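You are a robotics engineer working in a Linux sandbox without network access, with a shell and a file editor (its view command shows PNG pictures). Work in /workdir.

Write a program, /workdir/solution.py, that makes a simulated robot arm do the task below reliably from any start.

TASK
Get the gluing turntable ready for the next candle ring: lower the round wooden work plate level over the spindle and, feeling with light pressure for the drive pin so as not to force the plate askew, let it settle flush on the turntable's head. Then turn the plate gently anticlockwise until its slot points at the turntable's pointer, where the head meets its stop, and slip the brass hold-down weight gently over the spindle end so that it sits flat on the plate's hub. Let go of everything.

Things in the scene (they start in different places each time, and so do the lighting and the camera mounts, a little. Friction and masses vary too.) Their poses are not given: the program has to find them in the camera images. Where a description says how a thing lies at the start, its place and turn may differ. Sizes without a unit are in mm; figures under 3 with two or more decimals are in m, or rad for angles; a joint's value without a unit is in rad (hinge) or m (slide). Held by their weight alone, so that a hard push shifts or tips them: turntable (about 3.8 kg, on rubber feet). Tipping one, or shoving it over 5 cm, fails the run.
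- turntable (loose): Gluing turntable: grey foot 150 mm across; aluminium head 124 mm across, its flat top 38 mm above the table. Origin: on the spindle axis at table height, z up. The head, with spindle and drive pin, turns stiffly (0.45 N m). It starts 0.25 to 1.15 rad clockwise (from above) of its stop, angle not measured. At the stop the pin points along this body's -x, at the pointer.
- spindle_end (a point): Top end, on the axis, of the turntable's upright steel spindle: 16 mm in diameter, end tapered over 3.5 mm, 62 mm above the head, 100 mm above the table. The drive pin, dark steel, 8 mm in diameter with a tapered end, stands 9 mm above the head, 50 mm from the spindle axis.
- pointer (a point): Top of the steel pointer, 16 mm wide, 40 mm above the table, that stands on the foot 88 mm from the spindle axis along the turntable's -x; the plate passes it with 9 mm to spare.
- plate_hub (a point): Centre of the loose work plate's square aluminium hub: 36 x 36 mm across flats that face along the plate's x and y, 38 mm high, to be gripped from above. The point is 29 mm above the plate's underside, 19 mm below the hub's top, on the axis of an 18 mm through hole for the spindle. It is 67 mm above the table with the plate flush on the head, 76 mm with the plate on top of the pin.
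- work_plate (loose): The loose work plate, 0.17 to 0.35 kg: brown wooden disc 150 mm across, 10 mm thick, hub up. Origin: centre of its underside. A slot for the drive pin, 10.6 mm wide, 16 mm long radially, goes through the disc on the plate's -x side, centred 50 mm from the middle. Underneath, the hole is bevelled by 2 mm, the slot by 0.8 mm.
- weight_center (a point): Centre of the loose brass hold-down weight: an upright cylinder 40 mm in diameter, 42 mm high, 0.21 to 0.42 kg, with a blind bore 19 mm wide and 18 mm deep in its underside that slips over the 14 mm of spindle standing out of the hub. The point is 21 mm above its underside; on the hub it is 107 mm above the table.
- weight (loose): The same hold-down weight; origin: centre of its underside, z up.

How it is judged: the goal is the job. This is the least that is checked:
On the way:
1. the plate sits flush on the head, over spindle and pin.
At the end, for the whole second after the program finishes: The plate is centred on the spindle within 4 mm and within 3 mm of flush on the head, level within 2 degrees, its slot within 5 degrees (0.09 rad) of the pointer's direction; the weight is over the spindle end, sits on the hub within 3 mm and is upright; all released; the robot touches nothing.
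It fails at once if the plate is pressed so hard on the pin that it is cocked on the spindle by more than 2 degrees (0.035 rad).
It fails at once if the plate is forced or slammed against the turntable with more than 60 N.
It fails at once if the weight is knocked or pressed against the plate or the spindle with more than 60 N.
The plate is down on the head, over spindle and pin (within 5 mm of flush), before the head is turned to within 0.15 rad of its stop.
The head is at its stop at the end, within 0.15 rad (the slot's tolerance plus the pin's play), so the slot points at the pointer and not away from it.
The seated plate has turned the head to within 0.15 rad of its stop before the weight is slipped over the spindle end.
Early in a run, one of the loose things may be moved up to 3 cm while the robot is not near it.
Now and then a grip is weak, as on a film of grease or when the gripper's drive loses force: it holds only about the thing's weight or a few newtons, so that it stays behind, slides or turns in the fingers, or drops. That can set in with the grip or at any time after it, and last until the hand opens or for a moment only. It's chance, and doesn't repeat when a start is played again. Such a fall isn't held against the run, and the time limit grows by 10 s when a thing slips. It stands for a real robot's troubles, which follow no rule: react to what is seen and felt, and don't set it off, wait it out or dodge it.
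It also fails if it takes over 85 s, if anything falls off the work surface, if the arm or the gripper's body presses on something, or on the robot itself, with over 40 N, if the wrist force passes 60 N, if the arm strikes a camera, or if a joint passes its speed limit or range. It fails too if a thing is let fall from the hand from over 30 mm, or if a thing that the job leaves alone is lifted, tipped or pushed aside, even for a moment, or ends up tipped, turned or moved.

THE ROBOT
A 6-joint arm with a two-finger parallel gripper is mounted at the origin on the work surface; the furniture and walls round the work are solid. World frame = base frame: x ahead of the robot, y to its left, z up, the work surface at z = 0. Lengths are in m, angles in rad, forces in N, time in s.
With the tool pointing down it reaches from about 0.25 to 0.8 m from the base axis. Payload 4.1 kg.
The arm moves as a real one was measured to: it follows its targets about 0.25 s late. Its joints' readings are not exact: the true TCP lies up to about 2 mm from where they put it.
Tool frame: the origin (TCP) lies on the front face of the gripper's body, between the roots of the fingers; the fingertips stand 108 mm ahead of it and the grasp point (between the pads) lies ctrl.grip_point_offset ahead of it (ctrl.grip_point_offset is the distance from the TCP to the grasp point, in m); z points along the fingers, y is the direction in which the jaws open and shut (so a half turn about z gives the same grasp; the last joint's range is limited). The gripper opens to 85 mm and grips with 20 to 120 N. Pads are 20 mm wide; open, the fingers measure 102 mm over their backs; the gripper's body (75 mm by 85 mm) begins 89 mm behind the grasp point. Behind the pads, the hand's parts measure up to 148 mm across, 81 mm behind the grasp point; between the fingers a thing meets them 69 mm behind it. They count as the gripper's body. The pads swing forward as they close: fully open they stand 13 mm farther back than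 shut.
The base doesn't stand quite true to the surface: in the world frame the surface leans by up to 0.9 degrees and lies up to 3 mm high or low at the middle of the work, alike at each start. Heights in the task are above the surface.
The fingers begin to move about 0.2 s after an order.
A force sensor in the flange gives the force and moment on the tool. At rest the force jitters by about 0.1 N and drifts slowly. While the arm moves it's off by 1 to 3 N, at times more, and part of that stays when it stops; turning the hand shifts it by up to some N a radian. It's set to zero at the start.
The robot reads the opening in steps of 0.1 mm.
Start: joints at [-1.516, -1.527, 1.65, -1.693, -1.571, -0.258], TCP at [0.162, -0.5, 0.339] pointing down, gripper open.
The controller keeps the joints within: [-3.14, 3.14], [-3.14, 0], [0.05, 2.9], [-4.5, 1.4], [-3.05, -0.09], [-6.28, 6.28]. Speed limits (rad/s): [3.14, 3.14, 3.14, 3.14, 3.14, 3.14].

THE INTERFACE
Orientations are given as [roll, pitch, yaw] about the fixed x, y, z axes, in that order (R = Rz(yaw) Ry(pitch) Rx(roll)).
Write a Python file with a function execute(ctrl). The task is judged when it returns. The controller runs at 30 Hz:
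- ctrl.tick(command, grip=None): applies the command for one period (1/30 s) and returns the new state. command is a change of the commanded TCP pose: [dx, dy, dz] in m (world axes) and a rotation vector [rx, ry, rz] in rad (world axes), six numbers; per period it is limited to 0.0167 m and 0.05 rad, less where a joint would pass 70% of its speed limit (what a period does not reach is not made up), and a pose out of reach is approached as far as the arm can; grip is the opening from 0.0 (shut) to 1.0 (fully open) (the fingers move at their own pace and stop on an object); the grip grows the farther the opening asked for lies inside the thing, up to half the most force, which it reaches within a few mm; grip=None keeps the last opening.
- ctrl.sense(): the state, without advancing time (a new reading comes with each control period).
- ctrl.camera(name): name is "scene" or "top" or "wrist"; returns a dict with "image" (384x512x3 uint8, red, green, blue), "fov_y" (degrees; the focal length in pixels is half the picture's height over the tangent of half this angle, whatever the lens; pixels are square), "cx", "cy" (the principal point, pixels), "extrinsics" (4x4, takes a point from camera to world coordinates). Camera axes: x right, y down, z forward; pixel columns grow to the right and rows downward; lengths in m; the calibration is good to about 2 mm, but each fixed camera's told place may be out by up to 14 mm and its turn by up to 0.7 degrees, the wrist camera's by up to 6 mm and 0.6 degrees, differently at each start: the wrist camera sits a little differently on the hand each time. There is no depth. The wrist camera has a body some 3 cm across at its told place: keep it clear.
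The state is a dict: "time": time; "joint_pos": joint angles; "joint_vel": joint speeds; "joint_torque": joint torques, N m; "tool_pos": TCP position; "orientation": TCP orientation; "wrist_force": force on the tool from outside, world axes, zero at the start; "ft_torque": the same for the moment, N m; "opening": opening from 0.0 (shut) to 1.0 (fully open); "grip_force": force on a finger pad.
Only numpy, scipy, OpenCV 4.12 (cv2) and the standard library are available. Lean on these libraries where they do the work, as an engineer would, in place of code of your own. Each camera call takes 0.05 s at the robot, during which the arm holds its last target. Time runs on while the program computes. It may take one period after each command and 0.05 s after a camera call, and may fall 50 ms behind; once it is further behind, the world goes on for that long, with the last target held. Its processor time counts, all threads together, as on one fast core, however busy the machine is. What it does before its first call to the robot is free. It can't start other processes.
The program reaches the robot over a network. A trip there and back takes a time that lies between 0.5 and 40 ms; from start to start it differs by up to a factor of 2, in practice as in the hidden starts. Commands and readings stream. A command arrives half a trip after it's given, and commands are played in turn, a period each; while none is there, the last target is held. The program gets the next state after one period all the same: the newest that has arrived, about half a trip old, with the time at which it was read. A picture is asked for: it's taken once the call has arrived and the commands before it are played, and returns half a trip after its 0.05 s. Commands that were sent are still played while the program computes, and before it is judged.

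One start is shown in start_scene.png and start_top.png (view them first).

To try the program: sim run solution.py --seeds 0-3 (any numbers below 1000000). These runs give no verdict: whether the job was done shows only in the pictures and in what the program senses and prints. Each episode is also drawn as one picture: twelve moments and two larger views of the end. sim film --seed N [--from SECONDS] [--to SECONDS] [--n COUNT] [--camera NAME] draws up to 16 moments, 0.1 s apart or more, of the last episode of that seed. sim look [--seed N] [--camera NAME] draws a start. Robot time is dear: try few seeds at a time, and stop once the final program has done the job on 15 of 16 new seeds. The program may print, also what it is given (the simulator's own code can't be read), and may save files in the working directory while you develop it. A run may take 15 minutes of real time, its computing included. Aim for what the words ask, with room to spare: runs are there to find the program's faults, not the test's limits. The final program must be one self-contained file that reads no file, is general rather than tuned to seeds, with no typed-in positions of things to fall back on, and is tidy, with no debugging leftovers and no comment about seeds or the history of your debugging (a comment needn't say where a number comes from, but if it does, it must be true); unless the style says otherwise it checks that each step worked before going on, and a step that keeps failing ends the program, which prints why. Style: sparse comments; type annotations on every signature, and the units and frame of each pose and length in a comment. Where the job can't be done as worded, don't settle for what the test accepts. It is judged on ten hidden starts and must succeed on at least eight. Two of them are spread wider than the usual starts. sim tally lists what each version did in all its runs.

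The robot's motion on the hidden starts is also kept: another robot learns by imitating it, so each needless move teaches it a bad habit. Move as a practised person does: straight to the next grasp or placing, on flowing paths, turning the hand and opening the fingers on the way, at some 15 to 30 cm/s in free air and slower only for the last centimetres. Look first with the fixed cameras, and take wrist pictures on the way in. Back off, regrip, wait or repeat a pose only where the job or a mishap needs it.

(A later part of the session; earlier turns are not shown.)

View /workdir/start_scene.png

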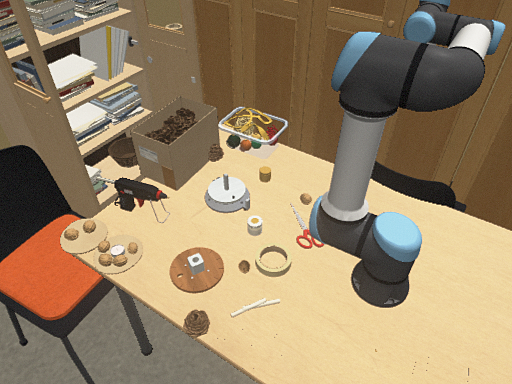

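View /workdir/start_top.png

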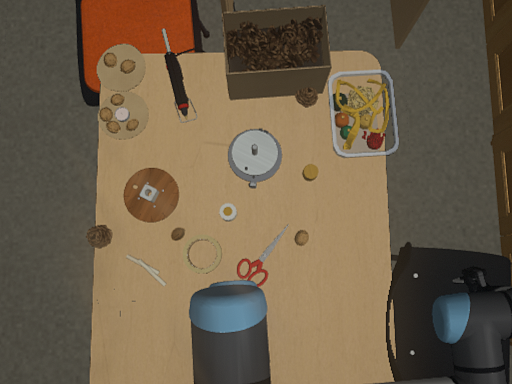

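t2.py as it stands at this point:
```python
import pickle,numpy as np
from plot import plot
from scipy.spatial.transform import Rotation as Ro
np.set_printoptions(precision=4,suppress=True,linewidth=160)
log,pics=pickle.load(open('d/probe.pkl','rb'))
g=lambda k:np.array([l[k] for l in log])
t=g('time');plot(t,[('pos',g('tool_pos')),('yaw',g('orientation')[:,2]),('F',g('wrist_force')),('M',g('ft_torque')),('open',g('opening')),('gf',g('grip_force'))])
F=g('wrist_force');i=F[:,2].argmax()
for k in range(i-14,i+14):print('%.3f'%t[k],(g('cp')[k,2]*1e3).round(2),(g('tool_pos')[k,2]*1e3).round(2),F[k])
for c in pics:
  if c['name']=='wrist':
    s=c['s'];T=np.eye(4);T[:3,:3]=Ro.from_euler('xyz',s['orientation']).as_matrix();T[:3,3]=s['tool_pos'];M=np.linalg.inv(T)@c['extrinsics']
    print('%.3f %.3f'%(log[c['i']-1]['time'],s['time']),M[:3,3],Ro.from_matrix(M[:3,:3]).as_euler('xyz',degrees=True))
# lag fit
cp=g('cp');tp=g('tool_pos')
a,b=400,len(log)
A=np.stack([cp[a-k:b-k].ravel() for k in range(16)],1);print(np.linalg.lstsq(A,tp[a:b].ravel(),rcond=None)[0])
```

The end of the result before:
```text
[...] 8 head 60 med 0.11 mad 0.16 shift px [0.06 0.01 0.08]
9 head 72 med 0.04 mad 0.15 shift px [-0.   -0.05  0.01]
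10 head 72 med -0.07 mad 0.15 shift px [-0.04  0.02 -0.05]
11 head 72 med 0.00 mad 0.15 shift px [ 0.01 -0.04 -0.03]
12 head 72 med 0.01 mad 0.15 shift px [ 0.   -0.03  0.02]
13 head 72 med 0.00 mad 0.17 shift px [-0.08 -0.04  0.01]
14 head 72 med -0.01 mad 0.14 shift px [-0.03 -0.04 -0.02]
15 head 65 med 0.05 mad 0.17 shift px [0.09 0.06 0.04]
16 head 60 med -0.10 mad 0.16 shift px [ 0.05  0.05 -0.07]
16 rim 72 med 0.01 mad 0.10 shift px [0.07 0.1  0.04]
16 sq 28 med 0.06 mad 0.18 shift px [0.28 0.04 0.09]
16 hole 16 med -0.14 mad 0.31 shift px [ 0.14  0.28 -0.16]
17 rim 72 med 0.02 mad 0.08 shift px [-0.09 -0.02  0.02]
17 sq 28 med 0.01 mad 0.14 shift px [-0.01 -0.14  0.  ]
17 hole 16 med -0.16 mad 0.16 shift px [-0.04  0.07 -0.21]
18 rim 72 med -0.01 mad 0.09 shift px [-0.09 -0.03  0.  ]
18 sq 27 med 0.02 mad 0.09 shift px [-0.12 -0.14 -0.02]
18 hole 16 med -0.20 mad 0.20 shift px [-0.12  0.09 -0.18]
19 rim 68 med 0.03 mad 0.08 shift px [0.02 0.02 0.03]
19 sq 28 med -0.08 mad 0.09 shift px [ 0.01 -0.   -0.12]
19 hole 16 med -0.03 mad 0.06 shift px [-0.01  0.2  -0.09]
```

```bash
cd /workdir; cat >> t3.py <<'E'
run([1e-5,1e-5],S,[3,3])
c=pics[18];s=pics[2]['s'];T=np.eye(4);T[:3,:3]=Ro.from_euler('xyz',s['orientation']).as_matrix();T[:3,3]=s['tool_pos'];M=np.linalg.inv(T)@pics[2]['extrinsics']
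ct=dict(c,extrinsics=M)
im=cv2.resize(c['image'][220:384,110:400,::-1],None,fx=6,fy=6,interpolation=cv2.INTER_CUBIC)
im=np.clip(im*1.5,0,255).astype('u1')
for sg in (1,-1):
    P=np.array([[.011,.049*sg,.095],[.011,.0425*sg,.095],[-.011,.0425*sg,.095],[-.011,.0425*sg,.058],[.011,.0425*sg,.058],[.011,.0425*sg,.095]])
    cv2.polylines(im,[((proj(ct,P,m)-[110,220]+.5)*6-.5).astype('i4')],0,(0,0,255),1)
w=cv2.resize(pics[26]['image'][110:230,110:400,::-1],None,fx=6,fy=6,interpolation=cv2.INTER_CUBIC)
cv2.imwrite('m.png',np.vstack([im,w]))
E
python3 t3.py >/dev/null
```

View /workdir/m.png

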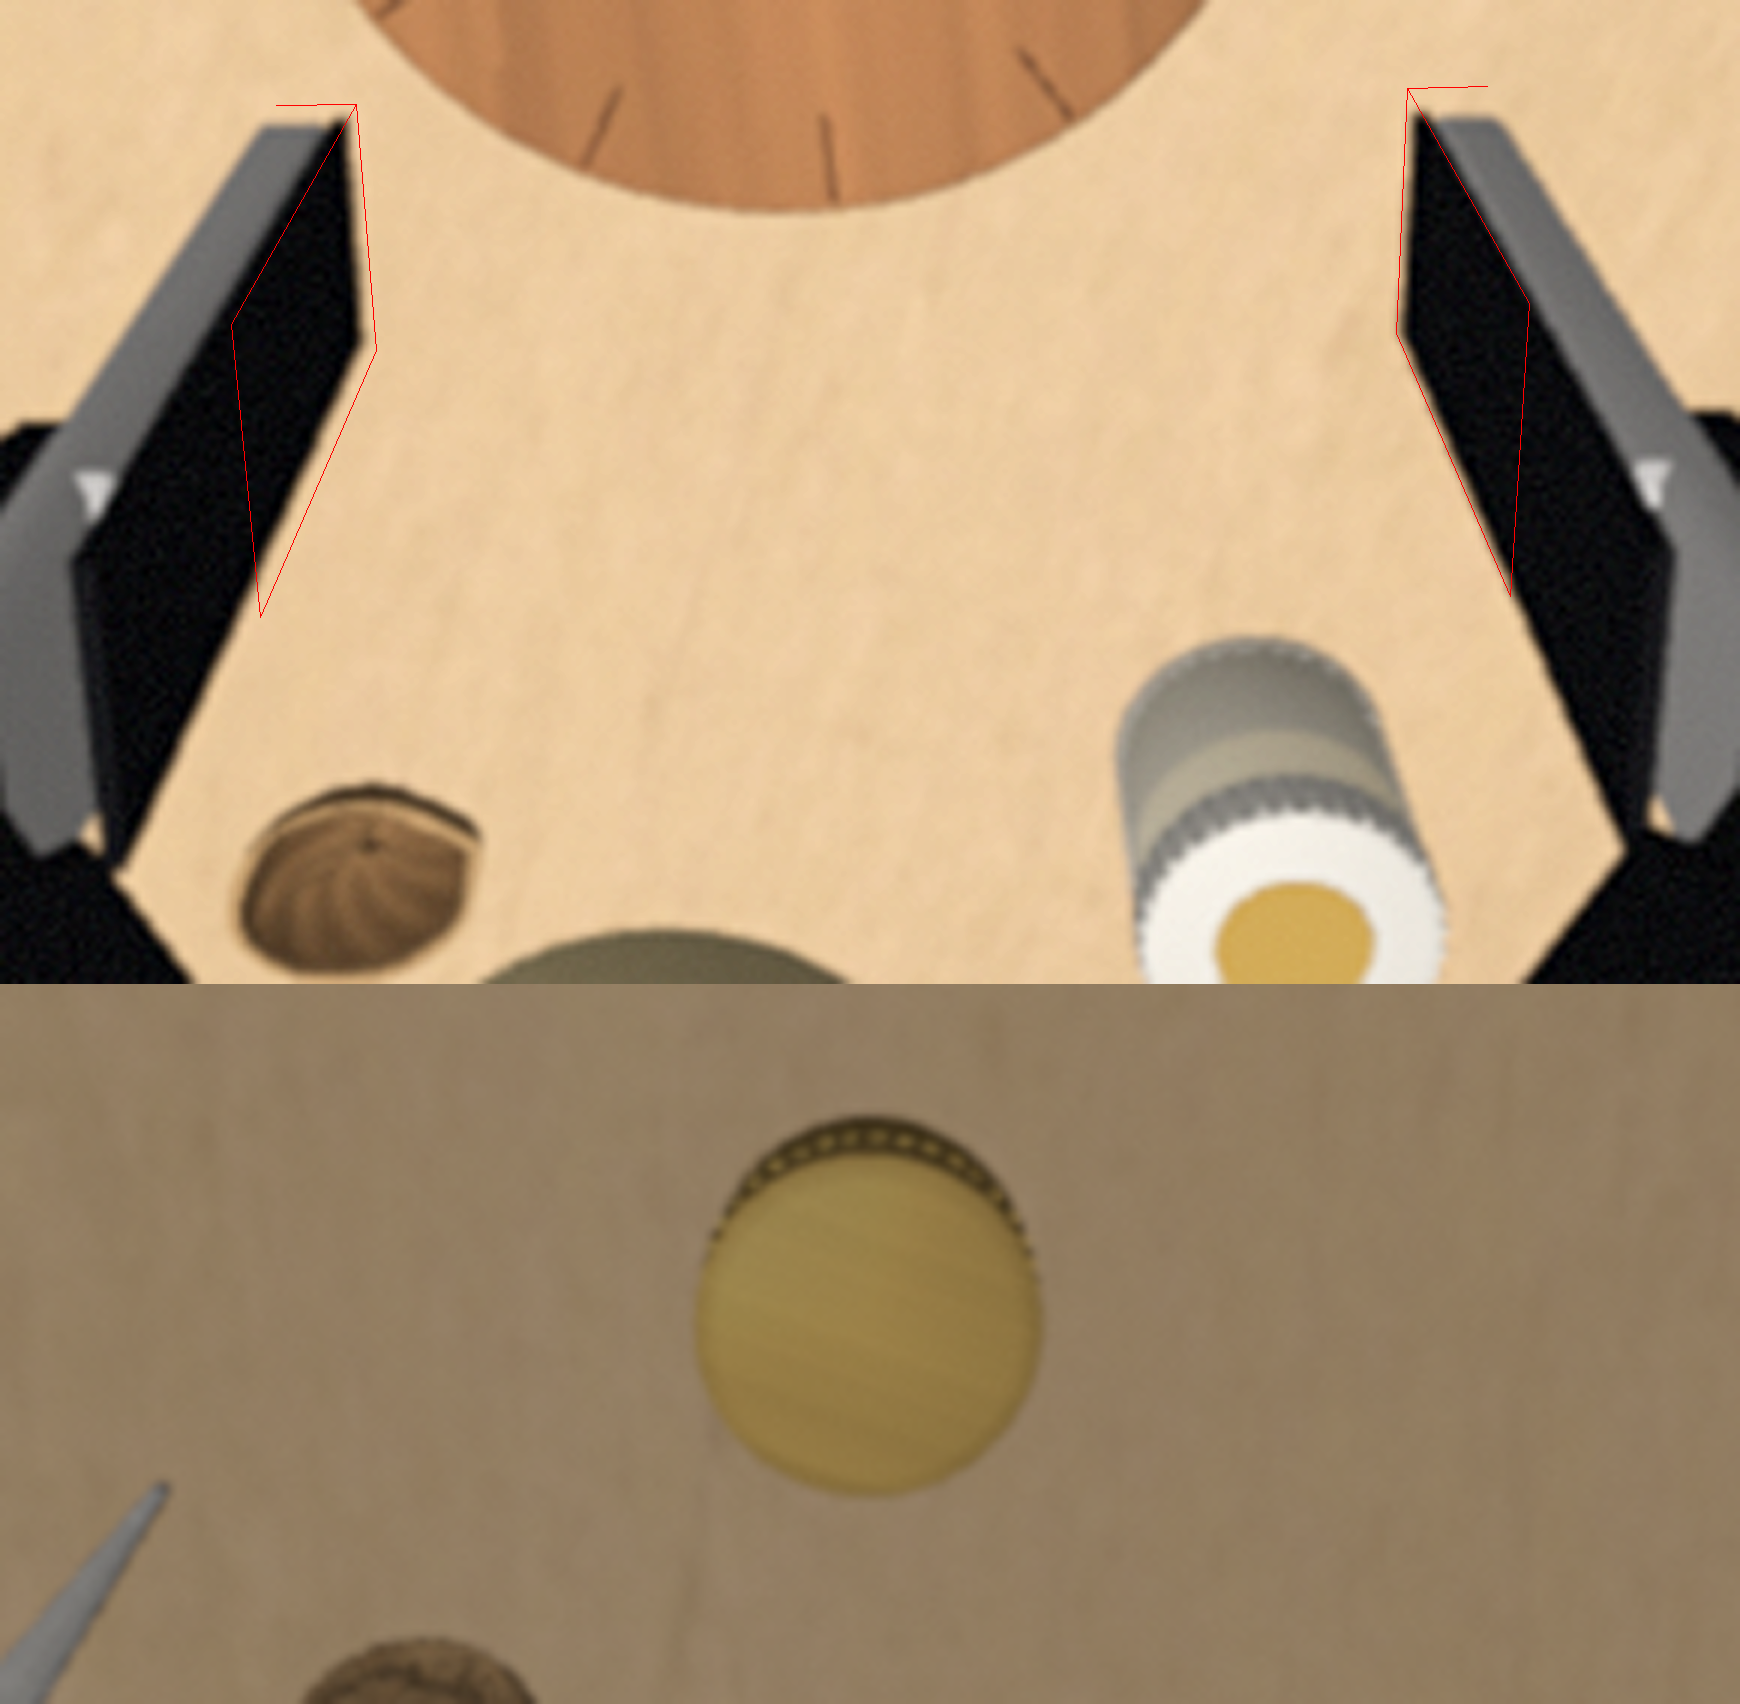

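```bash
cd /workdir; cat >> t3.py <<'E'
for a,b in (((343,117),(1418,112)),((361,343),(1403,335)),((118,872),(1627,850)),((262,127),(1500,118))):
    uv=(np.array([a,b])+.5)/6-.5+[110,220]
    r=least_squares(lambda v:(proj(ct,np.array([[v[0],-v[1],v[2]],[v[0],v[1],v[2]]]),m)-uv).ravel(),[0,.04,.09])
    r2=least_squares(lambda v:(proj(ct,np.array([[v[0],-.0428,v[1]],[v[0],.0428,v[1]]])+[0,v[2],0],m)-uv).ravel(),[0,.09,0])
    print('X',r.x*1e3,r.fun,r2.x*1e3,r2.fun)
E
python3 t3.py |grep ^X
```

```text
X [16.13 39.6  79.11] [ 0.01  0.97 -0.01 -0.97] [10.69 91.97 -0.13] [ 0.01  0.97 -0.01 -0.97]
X [ 6.44 35.49 63.1 ] [ 0.01  0.73 -0.01 -0.74] [-9.39 92.51 -0.34] [ 0.01  0.73 -0.01 -0.74]
X [16.8  30.76  0.09] [ 0.01  0.4  -0.01 -0.4 ] [-9.24 31.35 -0.64] [ 0.01  0.4  -0.01 -0.4 ]
X [13.46 47.02 83.87] [ 0.01  0.85 -0.01 -0.85] [19.72 69.2   0.15] [ 0.01  0.85 -0.01 -0.85]
```

```bash
cd /workdir; cat > solution.py <<'E'
"""Seat the work plate on the gluing turntable, turn it to the stop and put the weight on.

Units are m, rad, N and s. A pose is [x, y, z, yaw, lean_x, lean_y]: a turn about z, then a lean
given as a rotation vector; it is in the world frame unless a comment says otherwise. The hand
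frame is the tool frame turned half round its x axis: origin at the TCP, z up the wrist.
"""
import time
from dataclasses import dataclass
from typing import Any, Callable, Optional

import cv2
import numpy as np
from scipy.optimize import least_squares
from scipy.spatial.transform import Rotation

Array = np.ndarray

DT = 1 / 30  # s, control period
STROKE = 0.085  # m, full opening of the jaws
HEAD_TOP, SPINDLE_TOP, POINTER_TOP = 0.038, 0.100, 0.040  # m, turntable frame z
PIN_HEIGHT = 0.009  # m above the head
PIN_RADIUS, POINTER_RADIUS = 0.050, 0.088  # m from the spindle axis
HUB_TOP = 0.048  # m, plate frame z
CARRY_HEIGHT = 0.122  # m, underside of a carried thing above the table
TRAVEL_HEIGHT = 0.255  # m, TCP above the table with the hand empty
SPEED, ACCELERATION = 0.26, 0.7  # m/s and m/s^2 in free air
LEVER = 0.21  # m of path that one rad of turning counts for
TOUCH = 3.0  # N, upward force that counts as contact
TRIES = 4
FLIP = np.diag([1.0, -1.0, -1.0])


class Mishap(Exception):
    """A step did not work, and may be tried again."""


# ---------------------------------------------------------------- geometry

def wrap(angle: float, period: float = 2 * np.pi) -> float:
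    return (angle + period / 2) % period - period / 2


def rotation(rotvec: Array) -> Array:
    return cv2.Rodrigues(np.asarray(rotvec, float))[0]


def matrix(pose: Array) -> Array:
    frame = np.eye(4)
    frame[:3, :3] = rotation([pose[4], pose[5], 0]) @ rotation([0, 0, pose[3]])
    frame[:3, 3] = pose[:3]
    return frame


def pose_of(frame: Array, near_yaw: float = 0.0) -> Array:
    """Pose of a 4x4 frame, with the yaw within half a turn of near_yaw."""
    up = frame[:3, 2]
    lean = np.array([-up[1], up[0], 0]) / np.sinc(np.arccos(min(up[2], 1.0)) / np.pi)
    level = rotation(-lean) @ frame[:3, :3]
    yaw = near_yaw + wrap(np.arctan2(level[1, 0], level[0, 0]) - near_yaw)
    return np.r_[frame[:3, 3], yaw, lean[:2]]


def apply(frame: Array, points: Array) -> Array:
    return points @ frame[:3, :3].T + frame[:3, 3]


def raised(pose: Array, height: float) -> Array:
    """The pose moved by height (m) along its own z."""
    return np.r_[apply(matrix(pose), np.array([0, 0, height])), pose[3:]]


def apart(a: Array, b: Array) -> float:
    """Horizontal distance (m) between two poses or points."""
    return float(np.hypot(a[0] - b[0], a[1] - b[1]))


def radial(angles: Array) -> Array:
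    return np.stack([np.cos(angles), np.sin(angles), np.zeros_like(angles)], -1)


# ---------------------------------------------------------------- models

# An outline has one row for each edge point: its place (m), outward normal and tangent in the
# thing's frame, the RGB mix that falls off outward, and WALL (seen only where the side wall faces
# the camera), BRINK (only where it doesn't) or ALWAYS.
WALL, ALWAYS, BRINK = 1, 0, -1
PALE, DARK, BRASS, BLACK = (0, 0, 1), (0, 0, -1), (0, 1, -1), (-1, 0, 0)


def circle(radius: float, z: float, count: int, mix: tuple, seen: int = ALWAYS) -> Array:
    out = radial(np.arange(count) * 2 * np.pi / count)
    return np.c_[out * radius + [0, 0, z], out, np.cross([0, 0, 1], out),
                 np.tile([*mix, seen], (count, 1))]


def line(start: Array, end: Array, out: Array, count: int, mix: tuple) -> Array:
    along = np.subtract(end, start) / np.linalg.norm(np.subtract(end, start))
    return np.c_[np.linspace(start, end, count), np.tile([*out, *along, *mix, ALWAYS], (count, 1))]


@dataclass(frozen=True, eq=False)
class Thing:
    name: str
    outline: Array
    radius: float = 0.0  # m, of the round face by which it is found
    face: float = 0.0  # m, height of that face in the thing's frame
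    mix: tuple = PALE
    width: float = 0.0  # m, between the pads
    hold: float = 0.0  # m, height of the TCP in the thing's frame when it is gripped


def hub_outline() -> Array:
    sides = [line(out * 0.018 + side + [0, 0, HUB_TOP], out * 0.018 - side + [0, 0, HUB_TOP], out, 8, PALE)
             for out in radial(np.arange(4) * np.pi / 2) for side in [np.cross(out, [0, 0, 0.012])]]
    return np.vstack([*sides, circle(0.009, HUB_TOP, 20, DARK)])


def pad_outline() -> Array:
    """Tip and rear edges of the fully open pads (m, hand frame)."""
    return np.vstack([edge for y in (-0.0432, 0.0432) for edge in (
        line((0.008, y, -0.0938), (-0.008, y, -0.0938), (0, -np.sign(y), 0), 12, BLACK),
        line((-0.010, y, -0.088), (-0.010, y, -0.060), (0, -np.sign(y), 0), 12, BLACK))])


TURNTABLE = Thing("turntable", circle(0.0618, HEAD_TOP, 72, PALE), 0.062, HEAD_TOP, PALE)
PLATE = Thing("plate", np.vstack([circle(0.075, 0.010, 72, DARK, BRINK),
                                  circle(0.075, 0.0, 72, DARK, WALL), hub_outline()]),
              0.075, 0.010, DARK, 0.036, 0.120)
WEIGHT = Thing("weight", np.vstack([circle(0.0198, 0.0412, 48, BRASS),
                                    circle(0.0198, 0.0005, 48, DARK, WALL)]),
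               0.020, 0.042, BRASS, 0.040, 0.113)
PADS = Thing("pads", pad_outline())


# ---------------------------------------------------------------- pictures

@dataclass
class Edges:
    points: Array  # m, thing's frame
    normals: Array  # unit vectors in the picture
    offsets: Array  # px, where the edge was found along each normal


class Shot:
    """One picture with its camera's pose (4x4, camera to world)."""

    def __init__(self, reply: dict) -> None:
        self.image = cv2.GaussianBlur(reply["image"].astype(np.float32), (5, 5), 0.7)
        self.told = np.array(reply["extrinsics"], float)
        self.camera = self.told
        self.focal = self.image.shape[0] / 2 / np.tan(np.radians(reply["fov_y"]) / 2)
        self.centre = np.array([reply["cx"], reply["cy"]])
        self.clear = np.ones(self.image.shape[:2], np.uint8)

    def project(self, points: Array, camera: Optional[Array] = None) -> Array:
        """Pixels of world points (m)."""
        camera = self.camera if camera is None else camera
        local = (points - camera[:3, 3]) @ camera[:3, :3]
        return local[..., :2] / np.maximum(local[..., 2:], 0.01) * self.focal + self.centre

    def sample(self, pixels: Array) -> tuple[Array, Array]:
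        """Colours at a grid of pixels, and which of them are in plain view."""
        pixels = pixels.astype(np.float32)
        return (cv2.remap(self.image, pixels, None, cv2.INTER_LINEAR, borderMode=cv2.BORDER_REPLICATE),
                cv2.remap(self.clear, pixels, None, cv2.INTER_NEAREST) > 0)

    def hide_fingers(self) -> None:
        red = self.image[..., 0]
        black = (red < 0.17 * np.median(red[::8, ::8])).astype(np.uint8)
        black = cv2.dilate(cv2.erode(black, np.ones((5, 5))), np.ones((15, 15)))
        self.clear[black > 0] = 0

    def hide(self, thing: Thing, pose: Array) -> None:
        rim = circle(thing.radius + 0.002, thing.face, 40, PALE)[:, :3]
        rims = apply(matrix(pose), np.vstack([rim, rim * [1, 1, 0]]))
        cv2.fillConvexPoly(self.clear, cv2.convexHull(self.project(rims).astype(np.int32)), 0)

    def plan_view(self, middle: Array, half: float, step: float) -> tuple[Array, Array, Array]:
        """Level square round a world point (m): its points, colours and which are in view."""
        ticks = np.arange(-half, half + step / 2, step)
        points = np.stack(np.meshgrid(ticks, ticks, [0.0], indexing="ij"), -1)[:, :, 0] + middle
        return points, *self.sample(self.project(points))

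    def find_rim(self, thing: Thing, pose: Array, reach: float) -> tuple[Array, float]:
        """Pose shifted by up to reach (m) onto the thing's round face, and the share of rim seen."""
        step = 0.0015  # m
        middle = raised(pose, thing.face)[:3]
        points, colours, clear = self.plan_view(middle, thing.radius + reach, step)
        level = colours @ np.float32(thing.mix)
        slopes = [cv2.Sobel(level, -1, 0, 1) / 8, cv2.Sobel(level, -1, 1, 0) / 8]
        weight = clear / np.maximum(np.hypot(*slopes), 5.0)
        size = int(thing.radius / step) + 3
        grid = np.mgrid[-size:size + 1, -size:size + 1]
        distance = np.hypot(*grid) + 1e-6
        band = np.exp(-0.5 * (distance - thing.radius / step) ** 2)
        votes = -sum(cv2.filter2D(slope * weight, -1, band * axis / distance / band.sum(),
                                  borderType=cv2.BORDER_CONSTANT) for slope, axis in zip(slopes, grid))
        votes[np.linalg.norm(points - middle, axis=-1) > reach] = 0
        best = np.unravel_index(votes.argmax(), votes.shape)
        return pose + np.r_[points[best] - middle, 0, 0, 0], float(votes[best])

    def edges(self, thing: Thing, frame: Array, reach: float) -> Edges:
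        """The strongest edge within reach (px) of each outline point, for a thing at frame (4x4)."""
        eye = apply(np.linalg.inv(frame), self.camera[:3, 3])
        rows = thing.outline
        facing = ((eye - rows[:, :3]) * rows[:, 3:6]).sum(1) / np.linalg.norm(eye)
        rows = rows[rows[:, 12] * facing >= 0]
        pixels, outward, along = (self.project(apply(frame, rows[:, :3] + 1e-3 * shift))
                                  for shift in (0, rows[:, 3:6], rows[:, 6:9]))
        normals = (along - pixels)[:, ::-1] * [1, -1]
        normals *= np.sign(((outward - pixels) * normals).sum(1, keepdims=True))
        normals /= np.linalg.norm(normals, axis=1, keepdims=True) + 1e-9
        steps = np.arange(-reach - 1, reach + 1.1, 0.5)
        colours, clear = self.sample(pixels[:, None] + steps[:, None] * normals[:, None])
        level = (colours * rows[:, None, 9:12]).sum(-1)
        fall = level[:, :-2] - level[:, 2:]
        peak = (fall * clear[:, 1:-1])[:, 1:-1].argmax(1) + 1
        before, top, after = (fall[np.arange(len(rows)), peak + k] for k in (-1, 0, 1))
        shift = steps[peak + 1] + 0.25 * (before - after) / np.minimum(before - 2 * top + after, -1e-6)
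        good = (top > 5) & (top >= np.maximum(before, after)) & clear[np.arange(len(rows)), peak + 1]
        return Edges(rows[good, :3], normals[good], ((pixels * normals).sum(1) + shift)[good])

    def misfit(self, edges: Edges, frame: Array, camera: Optional[Array] = None) -> Array:
        """Distance (px) of each found edge from the outline."""
        return (self.project(apply(frame, edges.points), camera) * edges.normals).sum(1) - edges.offsets

    def bearing(self, pose: Array, radius: float, z: float, half_width: float,
                level_of: Callable[[Array], Array]) -> tuple[float, float]:
        """Yaw and contrast of a small mark at radius and z (m, frame of pose) round the pose's axis."""
        angles = np.radians(np.arange(0, 360, 0.5))
        ring = radial(angles) * (radius + np.linspace(-0.002, 0.002, 5))[:, None, None] + [0, 0, z]
        colours, clear = self.sample(self.project(apply(matrix(pose * [1, 1, 1, 0, 1, 1]), ring)))
        level = level_of(np.log(colours + 4)).mean(0)
        span = int(half_width / radius / angles[1])
        mean = np.mean([np.roll(level, k) for k in range(-span, span + 1)], 0)
        sides = np.roll(mean, 5 * span // 2), np.roll(mean, -5 * span // 2)
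        in_view = np.all([np.roll(clear.all(0), k * span) for k in range(-3, 4)], 0)
        contrast = (mean - np.maximum(*sides)) * in_view
        best = int(contrast.argmax())
        near = np.arange(-2 * span, 2 * span + 1)
        floor = max(sides[0][best], sides[1][best]) + 0.3 * contrast[best]
        mass = np.clip(level[(best + near) % len(angles)] - floor, 0, 0.5 * contrast[best]) + 1e-9
        return wrap((best + near @ mass / mass.sum()) * angles[1]), float(contrast[best])

    def slot(self, plate: Array) -> tuple[float, float]:
        return self.bearing(plate, PIN_RADIUS, 0.006, 0.004, lambda log: log[..., 2])

    def pin(self, turntable: Array) -> tuple[float, float]:
        return self.bearing(turntable, PIN_RADIUS, HEAD_TOP + 0.004, 0.004, lambda log: -log[..., 1])

    def pointer(self, turntable: Array) -> tuple[float, float]:
        return self.bearing(turntable, POINTER_RADIUS, POINTER_TOP - 0.001, 0.007,
                            lambda log: log[..., 2] - log[..., 0])


def disc_mean(mask: Array, inner: float, outer: float) -> Array:
    """Mean of a mask over a ring (radii in px) round each pixel."""
    size = int(outer) + 1
    distance = np.hypot(*np.mgrid[-size:size + 1, -size:size + 1])
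    ring = ((distance >= inner) & (distance <= outer)).astype(np.float32)
    return cv2.filter2D(mask.astype(np.float32), -1, ring / ring.sum(), borderType=cv2.BORDER_CONSTANT)


def find_by_colour(shot: Shot, thing: Thing) -> Array:
    """Rough pose of a thing on the table from the top camera, searched over the arm's reach."""
    step = 0.003  # m
    points, colours, clear = shot.plan_view(np.array([0.45, 0, thing.face]), 0.5, step)
    log = np.log(colours + 4)
    tint = np.dstack([log[..., 0] - log[..., 1], log[..., 1] - log[..., 2], log[..., 1]])
    middle = np.linalg.norm(points[..., :2] - [0.48, 0], axis=-1) < 0.25
    red, yellow, light = np.moveaxis(tint - np.median(tint[middle][::7], 0), -1, 0)
    mask, radii = {  # m: the thing's own ring, then the ring of table round it
        TURNTABLE: ((yellow < -0.17) & (light > -0.5), (0, 0.060, 0.090, 0.100)),
        PLATE: (red > 0.09, (0.030, 0.072, 0.080, 0.090)),
        WEIGHT: ((yellow > 0.22) & (red < 0.16), (0, 0.018, 0.030, 0.040)),
    }[thing]
    radii = np.array(radii) / step
    score = disc_mean(mask & clear, *radii[:2]) - disc_mean(mask & clear, *radii[2:])
    best = np.unravel_index(cv2.GaussianBlur(score, (5, 5), 1).argmax(), score.shape)
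    if score[best] < 0.7:
        raise Mishap(f"the top camera does not show the {thing.name}")
    return np.r_[points[best][:2], 0, 0, 0, 0]


def soft(misfit: Array, scale: float) -> Array:
    """Residuals whose squares add up to a Cauchy loss of the given scale (px)."""
    return np.sign(misfit) * np.sqrt(np.log1p((misfit / scale) ** 2))


# ---------------------------------------------------------------- arm

class Arm:
    """Streams hand poses to the controller."""

    def __init__(self, ctrl: Any) -> None:
        self.ctrl = ctrl
        self.state = ctrl.sense()
        self.target = pose_of(self.hand())
        self.route = np.empty((0, 6))  # hand poses, one for each period
        self.jaws = STROKE  # m, opening asked for
        self.ticked = time.process_time()

    def hand(self) -> Array:
        """Measured hand frame (4x4, hand to world)."""
        frame = np.eye(4)
        frame[:3, :3] = Rotation.from_euler("xyz", self.state["orientation"]).as_matrix() @ FLIP
        frame[:3, 3] = self.state["tool_pos"]
        return frame

    def gap(self) -> float:
        """Measured opening (m)."""
        return self.state["opening"] * STROKE

    def command(self, pose: Array) -> None:
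        change = pose - self.target
        change /= max(1.0, np.linalg.norm(change[:3]) / 0.016, np.linalg.norm(change[3:]) / 0.048)
        turn = matrix(self.target + change)[:3, :3] @ matrix(self.target)[:3, :3].T
        self.state = self.ctrl.tick(np.r_[change[:3], Rotation.from_matrix(turn).as_rotvec()],
                                    self.jaws / STROKE)
        self.target = self.target + change
        self.ticked = time.process_time()

    def step(self, periods: int = 1) -> None:
        """One period along the route, covering the given number of its poses."""
        due, self.route = self.route[:periods], self.route[periods:]
        if len(due) and not len(self.route) and np.abs(due[-1] - self.target).max() > 0.008:
            self.route = due[-1:]
        self.command(due[-1] if len(due) else self.target)

    def keep_moving(self) -> None:
        """Called from long computations so that the route flows on."""
        if len(self.route) and time.process_time() - self.ticked > 0.02:
            self.step()

    def plan(self, poses: list[Array], radii: tuple = (), speed: float = SPEED,
             start_speed: float = 0.0, end_speed: float = 0.0) -> None:
        """Route from the target through hand poses, with corners rounded over radii (m)."""
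        scale = np.array([1, 1, 1, LEVER, LEVER, LEVER])
        corners = np.array([self.target, *poses]) * scale
        path = [corners[:1]]
        share = np.linspace(0, 1, 20)[:, None]
        for before, corner, after, radius in zip(corners, corners[1:], corners[2:], radii):
            enter, leave = (corner + (end - corner) * min(limit, radius / (apart_6(end, corner) + 1e-9))
                            for end, limit in ((path[-1][-1], 1.0), (after, 0.6)))
            path.append((1 - share) ** 2 * enter + 2 * share * (1 - share) * corner + share ** 2 * leave)
        path = np.vstack([*path, corners[-1:]])
        legs = np.diff(path, axis=0)
        legs = np.maximum(np.linalg.norm(legs[:, :3], axis=1), np.linalg.norm(legs[:, 3:], axis=1))
        marks = np.r_[0, np.cumsum(legs + 1e-9)]
        done, pace = [0.0], start_speed
        while done[-1] < marks[-1]:
            braking = np.sqrt(end_speed ** 2 + 1.4 * ACCELERATION * (marks[-1] - done[-1]))
            pace = min(speed, pace + ACCELERATION * DT, max(braking - ACCELERATION * DT / 2, end_speed, 0.005))
            done.append(done[-1] + pace * DT)
        self.route = np.stack([np.interp(done[1:], marks, column) for column in path.T], 1) / scale

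    def reaim(self, goal: Array) -> None:
        """Bend the rest of the route smoothly so that it ends at goal."""
        if not len(self.route):
            self.plan([goal])
            return
        change = goal - self.route[-1]
        periods = int(6 + np.linalg.norm(change[:3]) / 0.003 + abs(change[3]) / 0.02)
        padding = np.repeat(self.route[-1:], max(periods - len(self.route), 0), 0)
        self.route = np.vstack([self.route, padding])
        share = np.minimum(np.arange(1, len(self.route) + 1) / periods, 1)[:, None]
        self.route = self.route + change * share ** 2 * (3 - 2 * share)

    def finish(self) -> None:
        while len(self.route):
            self.step()

    def wait(self, until: Callable[[], bool], seconds: float) -> bool:
        for _ in range(int(seconds / DT)):
            if until():
                return True
            self.step()
        return until()


def apart_6(a: Array, b: Array) -> float:
    return float(np.linalg.norm((a - b)[:3]))


# ---------------------------------------------------------------- eyes

class Eyes:
    """Keeps the poses of the things, and calibrates the wrist camera and the table's lean."""

    def __init__(self, arm: Arm) -> None:
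        self.arm = arm
        self.poses: dict[Thing, Array] = {}
        self.marks: dict[str, tuple[float, float]] = {}  # yaw of pin and pointer, with its merit
        self.mount = np.zeros(6)  # m and rotation vector: true wrist camera in the told one's frame
        self.lean = np.zeros(2)  # rad, of the table about world x and y
        self.sightings: list[tuple[Thing, Shot, Edges]] = []
        self.told_mount = np.linalg.inv(arm.hand()) @ arm.ctrl.camera("wrist")["extrinsics"]

    def survey(self, things: tuple) -> None:
        """Rough poses from the top camera. The plate's yaw is that of its slot."""
        shot = Shot(self.arm.ctrl.camera("top"))
        for thing in things:
            pose = shot.find_rim(thing, find_by_colour(shot, thing), 0.008)[0]
            pose[4:] = self.lean
            if thing is PLATE:
                pose[3] = shot.slot(pose)[0]
            if thing is TURNTABLE:
                self.marks = {"pin": (shot.pin(pose)[0], 0.0), "pointer": (shot.pointer(pose)[0], 0.0)}
            self.poses[thing] = pose

    def snap(self) -> Shot:
        """Wrist picture. A double step before and after makes up for the time it takes."""
        moving = len(self.arm.route) > 8
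        if moving:
            self.arm.step(2)
        reply = self.arm.ctrl.camera("wrist")
        if moving:
            self.arm.step(2)
        shot = Shot(reply)
        shot.camera = self.camera(shot, self.mount)
        return shot

    @staticmethod
    def camera(shot: Shot, mount: Array) -> Array:
        correction = np.eye(4)
        correction[:3, :3], correction[:3, 3] = rotation(mount[3:]), mount[:3]
        return shot.told @ correction

    def hand(self, shot: Shot) -> Array:
        """Hand frame (4x4, hand to world) when a wrist picture was taken."""
        return shot.told @ np.linalg.inv(self.told_mount)

    def solve(self, residuals: Callable[[Array], Array], count: int) -> Array:
        def paced(values: Array) -> Array:
            self.arm.keep_moving()
            return residuals(values)
        return least_squares(paced, np.zeros(count), method="lm", x_scale=1.0, ftol=1e-3,
                             max_nfev=6 * count).x

    def fit(self, shot: Shot, thing: Thing, pose: Array, spread: Array,
            reaches: tuple = (6, 3, 2)) -> tuple[Array, Edges]:
        """Pose, within about spread of the given one, that fits the picture, and the edges that agree."""
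        prior = pose
        for reach in reaches:
            edges = shot.edges(thing, matrix(pose), reach)
            pose = pose + spread * self.solve(lambda v: np.r_[
                soft(shot.misfit(edges, matrix(pose + spread * v)), reach / 4), (pose - prior) / spread + v], 6)
        good = np.abs(shot.misfit(edges, matrix(pose))) < 0.8
        return pose, Edges(edges.points[good], edges.normals[good], edges.offsets[good])

    def sight_pads(self, shot: Shot) -> None:
        """Place the wrist camera by the open pads."""
        hand = self.hand(shot)
        for reach in (20, 6, 2):
            edges = shot.edges(PADS, hand, reach)
            spread = np.array([0.004, 0.004, 0.002, 0.003, 0.003, 0.01])
            self.mount = self.mount + spread * self.solve(lambda v: np.r_[
                soft(shot.misfit(edges, hand, self.camera(shot, self.mount + spread * v)), reach / 4),
                self.mount / spread + v], 6)
            shot.camera = self.camera(shot, self.mount)
        self.sightings.append((PADS, shot, edges))

    def locate(self, shot: Shot, thing: Thing, reach: float = 0.055) -> bool:
        """Update the pose of a standing thing that lies within reach (m) of where it is expected."""
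        known = self.poses[thing]
        pose, share = shot.find_rim(thing, known, reach)
        self.arm.keep_moving()
        if share < 0.22:
            return False
        if thing is PLATE:
            yaw, contrast = shot.slot(pose)
            pose[3] = yaw if contrast > 0.25 else pose[3]
        pose, edges = self.fit(shot, thing, pose, np.array([0.005, 0.005, 0.002, 0.1, 0.005, 0.005]))
        if len(edges.points) < 22:
            return False
        if apart(pose, known) > 0.003:
            self.sightings = [seen for seen in self.sightings if seen[0] is not thing]
            self.marks = {name: (yaw, merit * (thing is not TURNTABLE)) for name, (yaw, merit) in self.marks.items()}
        self.poses[thing] = pose
        self.sightings.append((thing, shot, edges))
        if thing is TURNTABLE:
            self.read_marks(shot)
        return True

    def read_marks(self, shot: Shot) -> None:
        """Keep the yaws of pin and pointer from the view that is most nearly straight down on each."""
        pose = self.poses[TURNTABLE]
        for name, (yaw, contrast), least, radius in (("pin", shot.pin(pose), 0.4, PIN_RADIUS),
                                                     ("pointer", shot.pointer(pose), 0.2, POINTER_RADIUS)):
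            merit = 1 / (0.1 + apart(shot.camera[:3, 3], pose[:3] + radius * radial(np.array(yaw))))
            known, best = self.marks[name]
            if contrast > least and merit > best and abs(wrap(yaw - known)) < 0.5:
                self.marks[name] = (yaw, merit)

    def calibrate(self) -> None:
        """Fit the camera's mount, the table's lean and the standing things to all sightings at once."""
        things = [thing for thing in self.poses if any(seen[0] is thing for seen in self.sightings)]
        start = np.r_[self.mount, self.lean, np.zeros(4), *(self.poses[thing][:4] for thing in things)]
        spread = np.r_[[0.004] * 3, [0.006, 0.006, 0.012], 0.008, 0.008, 0.0003, 0.0003, 0.001, 0.01,
                       [0.01, 0.01, 0.004, 0.1] * len(things)]

        def poses_in(values: Array) -> dict:
            return {thing: np.r_[values[12 + 4 * k:16 + 4 * k], values[6:8]] for k, thing in enumerate(things)}

        def residuals(scaled: Array) -> Array:
            values = start + spread * scaled
            frames = {thing: matrix(pose) for thing, pose in poses_in(values).items()}
            misfits = [shot.misfit(edges, self.hand(shot) @ matrix(np.r_[values[8:12], 0, 0])
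                                   if thing is PADS else frames[thing], self.camera(shot, values[:6]))
                       for thing, shot, edges in self.sightings]
            return np.r_[soft(np.concatenate(misfits), 0.6), values[:12] / spread[:12], scaled[12:]]

        values = start + spread * self.solve(residuals, len(start))
        self.mount, self.lean = values[:6], values[6:8]
        self.poses.update(poses_in(values))
        for pose in self.poses.values():
            pose[4:] = self.lean
        print('cal', np.round(values * 1e3, 1), [(s[0].name[:2], len(s[2].points)) for s in self.sightings], self.marks)  #DBG


# ---------------------------------------------------------------- job

class Job:
    def __init__(self, ctrl: Any) -> None:
        self.arm = Arm(ctrl)
        self.eyes = Eyes(self.arm)
        self.poses = self.eyes.poses
        self.grasp = np.eye(4)  # 4x4, held thing to hand frame

    def hand_for(self, pose: Array, near_yaw: float) -> Array:
        """Hand pose that brings the held thing to pose."""
        return pose_of(matrix(pose) @ np.linalg.inv(self.grasp), near_yaw)

    def grasp_pose(self, thing: Thing, yaw: float) -> Array:
        """Hand pose for gripping a thing, with the hand's yaw near the given one."""
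        pose = raised(self.poses[thing], thing.hold)
        pose[3] = yaw + wrap(pose[3] - yaw, np.pi / 2) if thing is PLATE else yaw
        return pose

    def plate_yaw(self) -> float:
        """Hand yaw on the hub that takes little turning and lets the camera see the turntable later."""
        plate, turntable, now = self.poses[PLATE], self.poses[TURNTABLE], self.arm.target[3]
        turn = wrap(self.eyes.marks["pin"][0] - plate[3])
        heading = np.arctan2(*(turntable - plate)[1::-1])
        yaws = now + wrap(plate[3] - now, np.pi / 2) + np.arange(-2, 3) * np.pi / 2
        return min(yaws, key=lambda yaw: abs(yaw - now) + 10 * max(abs(wrap(yaw + turn - heading)) - 1.2, 0)
                   + 10 * max(abs(yaw + turn + 0.5) - 3.5, 0))

    def approach(self, thing: Thing, yaw: float, vias: list[Array], radii: tuple) -> None:
        """Fly onto a thing through vias (world points, m), aiming by wrist pictures on the way."""
        arm, eyes = self.arm, self.eyes
        goal = self.grasp_pose(thing, yaw)
        points = np.array([arm.target[:3], *vias, raised(goal, 0.115)[:3]])
        way = np.cumsum(np.linalg.norm(np.diff(points, axis=0)[:, :2], axis=1)) + 1e-6
        turns = arm.target[3:] + (goal[3:] - arm.target[3:]) * (way / way[-1])[:, None]
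        arm.plan([*np.c_[points[1:], turns], goal], (*radii, 0.07))
        seen, last_shot = False, -1.0
        while len(arm.route):
            arm.step()
            hand = arm.hand()[:3, 3]
            near = [other for other in {TURNTABLE if thing is PLATE else thing, thing}
                    if apart(hand, self.poses[other]) < 0.125 and hand[2] > goal[2] + 0.06]
            if not near or arm.state["time"] < last_shot + 0.4:
                continue
            last_shot = arm.state["time"]
            shot = eyes.snap()
            if not eyes.sightings:
                eyes.sight_pads(shot)
            shot.hide_fingers()
            found = [other for other in near if eyes.locate(shot, other)]
            print('shot', round(last_shot, 2), [(o.name, np.round(self.poses[o] * 1e3, 1)) for o in found])  #DBG
            if thing in found:
                if thing is PLATE:
                    eyes.calibrate()
                seen, arm.jaws = True, thing.width + 0.022
                goal = self.grasp_pose(thing, yaw)
                arm.reaim(goal)
        if not seen:
            raise Mishap(f"the wrist camera does not show the {thing.name}")

    def grip(self, thing: Thing) -> None:
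        arm = self.arm
        arm.step()
        arm.jaws = thing.width - 0.010
        arm.wait(lambda: arm.state["grip_force"] > 35, 1.0)
        if abs(arm.gap() - thing.width) > 0.003:
            raise Mishap(f"the jaws missed the {thing.name}")
        self.grasp = np.linalg.inv(arm.hand()) @ matrix(self.poses[thing])

    def look_in_hand(self, thing: Thing) -> Shot:
        """Measure how the held thing sits in the hand."""
        shot = self.eyes.snap()
        shot.hide_fingers()
        hand = self.eyes.hand(shot)
        pose, edges = self.eyes.fit(shot, thing, pose_of(hand @ self.grasp),
                                    np.array([0.002, 0.002, 0.002, 0.03, 0.01, 0.01]), (8, 3, 2))
        old = pose_of(self.grasp)  #DBG
        self.grasp = np.linalg.inv(hand) @ matrix(pose)
        print('inhand', round(self.arm.state['time'], 2), len(edges.points), np.round(old * 1e3, 1), np.round(pose_of(self.grasp) * 1e3, 1))  #DBG
        shot.hide(thing, pose)
        return shot

    def seat(self, height: float, yaw: float) -> Array:
        """Pose on the spindle's axis at height (m) above the table."""
        pose = raised(self.poses[TURNTABLE], height)
        pose[3:] = yaw, *self.eyes.lean
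        return pose

    def carry(self, thing: Thing) -> None:
        """Lift the held thing and bring it to just above the spindle's end."""
        arm, eyes = self.arm, self.eyes
        start = pose_of(matrix(arm.target) @ self.grasp)
        turn = wrap(eyes.marks["pin"][0] - start[3]) if thing is PLATE else 0.0
        yaw = arm.target[3] + turn

        def goal(height: float) -> Array:
            held = pose_of(matrix(np.r_[0, 0, 0, yaw, 0, 0]) @ self.grasp)[3]
            return self.hand_for(self.seat(height, eyes.marks["pin"][0] if thing is PLATE else held), yaw)

        above = raised(arm.target, CARRY_HEIGHT + 0.012)
        arm.plan([above, goal(CARRY_HEIGHT + 0.008), goal(SPINDLE_TOP + 0.005)], (0.055, 0.03), end_speed=0.02)
        looks = [0.17, 0.12, 0.07] if thing is PLATE else [0.11]
        while len(arm.route):
            arm.step()
            if looks and apart(arm.hand()[:3, 3], self.poses[TURNTABLE]) < looks[0]:
                looks.pop(0)
                shot = self.look_in_hand(thing)
                if thing is PLATE and eyes.locate(shot, TURNTABLE, 0.04):
                    print('carry tt', np.round(self.poses[TURNTABLE] * 1e3, 1))  #DBG
                    eyes.calibrate()
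                arm.reaim(goal(SPINDLE_TOP + 0.005))

    def lower(self, floor: float, slow: list[tuple[float, float, float]], cruise: float) -> float:
        """Lower the held thing down the spindle until it touches; returns its height (m) above floor.

        floor is in m above the table; slow lists (from, to, speed) in m above the table and m/s.
        """
        arm = self.arm
        axis = matrix(self.seat(0, 0))
        to_axis = np.linalg.inv(axis)
        forces = []
        while True:
            height = apply(to_axis, (matrix(arm.target) @ self.grasp)[:3, 3])[2]
            actual = apply(to_axis, (arm.hand() @ self.grasp)[:3, 3])[2]
            if actual > SPINDLE_TOP + 0.001 or len(forces) < 4:
                forces.append(arm.state["wrist_force"])
                self.tare = np.mean(forces[-8:], 0)
            force = arm.state["wrist_force"] - self.tare
            if force[2] > TOUCH and actual < SPINDLE_TOP + 0.003 or actual < floor - 0.003:
                break
            speed = min([cruise] + [np.sqrt(pace ** 2 + 0.25 * max(height - top, bottom - height, 0))
                                    for top, bottom, pace in slow])
            give = (force[:2] - np.clip(force[:2], -1.5, 1.5)) * (actual < SPINDLE_TOP)
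            arm.command(arm.target + np.r_[np.r_[np.clip(give * 0.0004, -0.005, 0.005), 0] * DT
                                           - axis[:3, 2] * speed * DT, 0, 0, 0])
        arm.command(raised(arm.target, actual - height))
        print('lowered', round(arm.state['time'], 2), round((actual - floor) * 1e3, 2), np.round(force, 1), np.round(apply(to_axis, (arm.hand() @ self.grasp)[:3, 3]) * 1e3, 2))  #DBG
        return actual - floor

    def turn_to_stop(self) -> None:
        arm = self.arm
        tare = arm.state["ft_torque"][2]
        stop = self.eyes.marks["pointer"][0]
        speed = 0.0
        while True:
            pose = pose_of(matrix(arm.target) @ self.grasp, stop)
            actual = pose_of(arm.hand() @ self.grasp, stop)[3]
            torque = tare - arm.state["ft_torque"][2]
            if torque > 0.8 or actual > stop + 0.12:
                break
            speed = min(speed + 1.5 * DT, 0.6, np.sqrt(0.05 ** 2 + 2 * max(stop - 0.01 - pose[3], 0)))
            pose[3] += speed * DT
            arm.command(self.hand_for(pose, arm.target[3]))
        print('stop', round(arm.state['time'], 2), actual - stop, torque)  #DBG
        pose[3] = actual - 0.02
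        arm.command(self.hand_for(pose, arm.target[3]))

    def release(self, thing: Thing) -> None:
        self.arm.jaws = thing.width + 0.022
        self.arm.wait(lambda: self.arm.gap() > thing.width + 0.006, 1.0)

    def run(self) -> None:
        arm, eyes = self.arm, self.eyes
        eyes.survey((TURNTABLE, PLATE, WEIGHT))
        print({k.name: np.round(v * 1e3) for k, v in self.poses.items()}, eyes.marks)  #DBG
        via = np.r_[self.poses[TURNTABLE][:2] * 0.95, TRAVEL_HEIGHT]
        self.approach(PLATE, self.plate_yaw(), [via], (0.16,))
        self.grip(PLATE)
        self.carry(PLATE)
        pin_top = HEAD_TOP + PIN_HEIGHT
        self.lower(HEAD_TOP, [(SPINDLE_TOP + 0.002, SPINDLE_TOP - 0.004, 0.009),
                              (pin_top + 0.0015, pin_top - 0.0015, 0.004), (HEAD_TOP + 0.0015, 0, 0.003)], 0.045)
        self.look_in_hand(PLATE)
        self.turn_to_stop()
        self.look_in_hand(PLATE)
        self.release(PLATE)
        self.approach(WEIGHT, arm.target[3], [raised(arm.target, 0.09)[:3]], (0.04,))
        self.grip(WEIGHT)
        self.carry(WEIGHT)
        hub = HEAD_TOP + HUB_TOP
        self.lower(hub, [(SPINDLE_TOP + 0.002, SPINDLE_TOP - 0.003, 0.008), (hub + 0.0015, 0, 0.003)], 0.02)
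        self.look_in_hand(WEIGHT)
        self.release(WEIGHT)
        arm.plan([raised(arm.target, 0.07)])
        arm.finish()
        arm.wait(lambda: False, 0.3)
        eyes.snap()


def execute(ctrl: Any) -> None:
    cv2.setNumThreads(1)
    try:
        Job(ctrl).run()
    except Mishap as mishap:
        print(f"Stopped: {mishap}")
E
cat > wrap.py <<'E'

import pickle, os, traceback
np.set_printoptions(suppress=True, linewidth=200)
_execute = execute
class _Rec:
    def __init__(s, c): s.c=c; s.log=[]; s.pics=[]; s.grip_point_offset=c.grip_point_offset
    def sense(s): return s.c.sense()
    def tick(s, cmd, grip=None):
        r=s.c.tick(cmd,grip); s.log.append(dict(r,cmd=np.array(cmd),grip=grip)); return r
    def camera(s, n):
        r=s.c.camera(n); s.pics.append(dict(r,name=n,s=s.c.sense(),i=len(s.log))); return r
def execute(ctrl):
    r=_Rec(ctrl)
    try: _execute(r)
    except Exception: print(traceback.format_exc())
    k=len(os.listdir('runs')); fn='runs/%03d_%d.pkl'%(k,os.getpid()%1000)
    pickle.dump((r.log,r.pics),open(fn,'wb')); print(fn)
E
mkdir -p runs
cat > go.sh <<'E'
cat solution.py $2 wrap.py > dev.py; sim run dev.py --seeds $1
E
cat > t4.py <<'E'
import pickle,numpy as np,time
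from solution import *
np.set_printoptions(suppress=True, linewidth=200,precision=3)
log,pics=pickle.load(open('d/probe.pkl','rb'))
class C:
    q=[]
    def sense(s):return pics[2]['s']
    def camera(s,n):return pics[s.q.pop(0)]
c=C();c.q=[2,0];e=Eyes(Arm(c));t=time.process_time();e.survey((TURNTABLE,PLATE,WEIGHT));print(time.process_time()-t,e.poses.values(),e.marks)
for i,th in ((8,TURNTABLE),(9,TURNTABLE),(10,TURNTABLE),(16,PLATE),(17,PLATE),(19,PLATE),(5,WEIGHT),(26,WEIGHT)):
    c.q=[i];t=time.process_time();s=e.snap()
    if i==8:e.sight_pads(s);print(e.mount*1e3)
    s.hide_fingers();print(s.find_rim(th,e.poses[th],.055)[1],e.locate(s,th),e.poses[th]*1e3,len(e.sightings[-1][2].points),time.process_time()-t)
    if th is TURNTABLE:print(s.pin(e.poses[th]),s.pointer(e.poses[th]))
    if th is PLATE:print(s.slot(e.poses[th]));t=time.process_time();e.calibrate();print(time.process_time()-t)
E
OMP_NUM_THREADS=1 python3 t4.py
```

```text
0.15979958800000005 dict_values([array([ 0.581, -0.087,  0.   ,  0.   ,  0.   ,  0.   ]), array([ 0.53 ,  0.137,  0.   , -1.175,  0.   ,  0.   ]), array([ 0.386, -0.225,  0.   ,  0.   ,  0.   ,  0.   ])]) {'pin': (np.float64(2.268586982619494), 0.0), 'pointer': (np.float64(2.700054157976308), 0.0)}
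[-1.146 -3.428 -1.299  0.496  1.323  8.626]
0.7668440341949463 True [573.986 -83.546  -1.905  -3.772   1.028   3.932] 64 0.046768552000000074
(np.float64(2.293974117747055), 0.9741573333740234) (np.float64(2.7201965026807393), 0.4301739037036896)
0.9103133082389832 True [573.789 -84.106  -1.924  -3.959   2.185   4.48 ] 71 0.026124825000000018
(np.float64(2.2913091730933957), 0.8491935729980469) (np.float64(2.710980536717125), 0.40207627415657043)
0.909144401550293 True [573.794 -84.29   -1.819  -3.915   3.145   5.736] 72 0.025878924999999997
(np.float64(2.2922810678314134), 0.8719043731689453) (np.float64(2.710778892414268), 0.3953559398651123)
0.8985790610313416 True [  530.08    152.634    -1.913 -1175.01     -1.761    12.38 ] 122 0.03177201900000004
(np.float64(-1.1721329086792345), 0.558537483215332)
cal [   -1.6    -2.5    -1.5     6.2     4.7    13.6    -1.      6.1     0.     -0.     -0.1    -7.4   574.9   -85.1    -0.8   -93.8   531.7   152.9    -2.1 -1178.9] [('pa', 48), ('tu', 64), ('tu', 71), ('tu', 72), ('pl', 122)] {'pin': (np.float64(2.2913091730933957), 5.030781900213044), 'pointer': (np.float64(2.7201965026807393), 4.2953067940015615)}
0.05138208300000002
0.9061441421508789 True [  531.889   152.402    -2.428 -1182.993    -0.735     6.292] 123 0.03257569700000007
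(np.float64(-1.1764098094990452), 0.5725641250610352)
cal [   -1.4    -3.4    -1.2    -0.5     2.8    14.4    -2.8    12.4    -0.2     0.1    -0.1    -7.3   573.5   -84.8    -0.4  -115.1   530.4   152.2    -2.3 -1182. ] [('pa', 48), ('tu', 64), ('tu', 71), ('tu', 72), ('pl', 122), ('pl', 123)] {'pin': (np.float64(2.2913091730933957), 5.030781900213044), 'pointer': (np.float64(2.7201965026807393), 4.2953067940015615)}
0.033441911000000046
0.8134581446647644 True [  530.86    152.137    -2.21  -1180.739    -0.348    13.832] 118 0.03571810200000003
(np.float64(-1.1787292842008945), 0.5631942749023438)
cal [   -2.1    -2.5    -1.2     2.6     5.7    15.     -3.      9.3    -0.5     0.3    -0.     -9.8   573.7   -85.     -0.4  -111.7   530.8   152.     -2.3 -1181. ] [('pa', 48), ('tu', 64), ('tu', 71), ('tu', 72), ('pl', 122), ('pl', 123), ('pl', 118)] {'pin': (np.float64(2.2913091730933957), 5.030781900213044), 'pointer': (np.float64(2.7201965026807393), 4.2953067940015615)}
0.03769676099999997
0.8845152854919434 True [ 379.256 -223.942   -2.01     0.943    3.853   12.59 ] 67 0.02099471499999983
0.8805885314941406 True [ 379.117 -224.265   -1.085    1.244    3.782   15.632] 61 0.018259693999999937
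```

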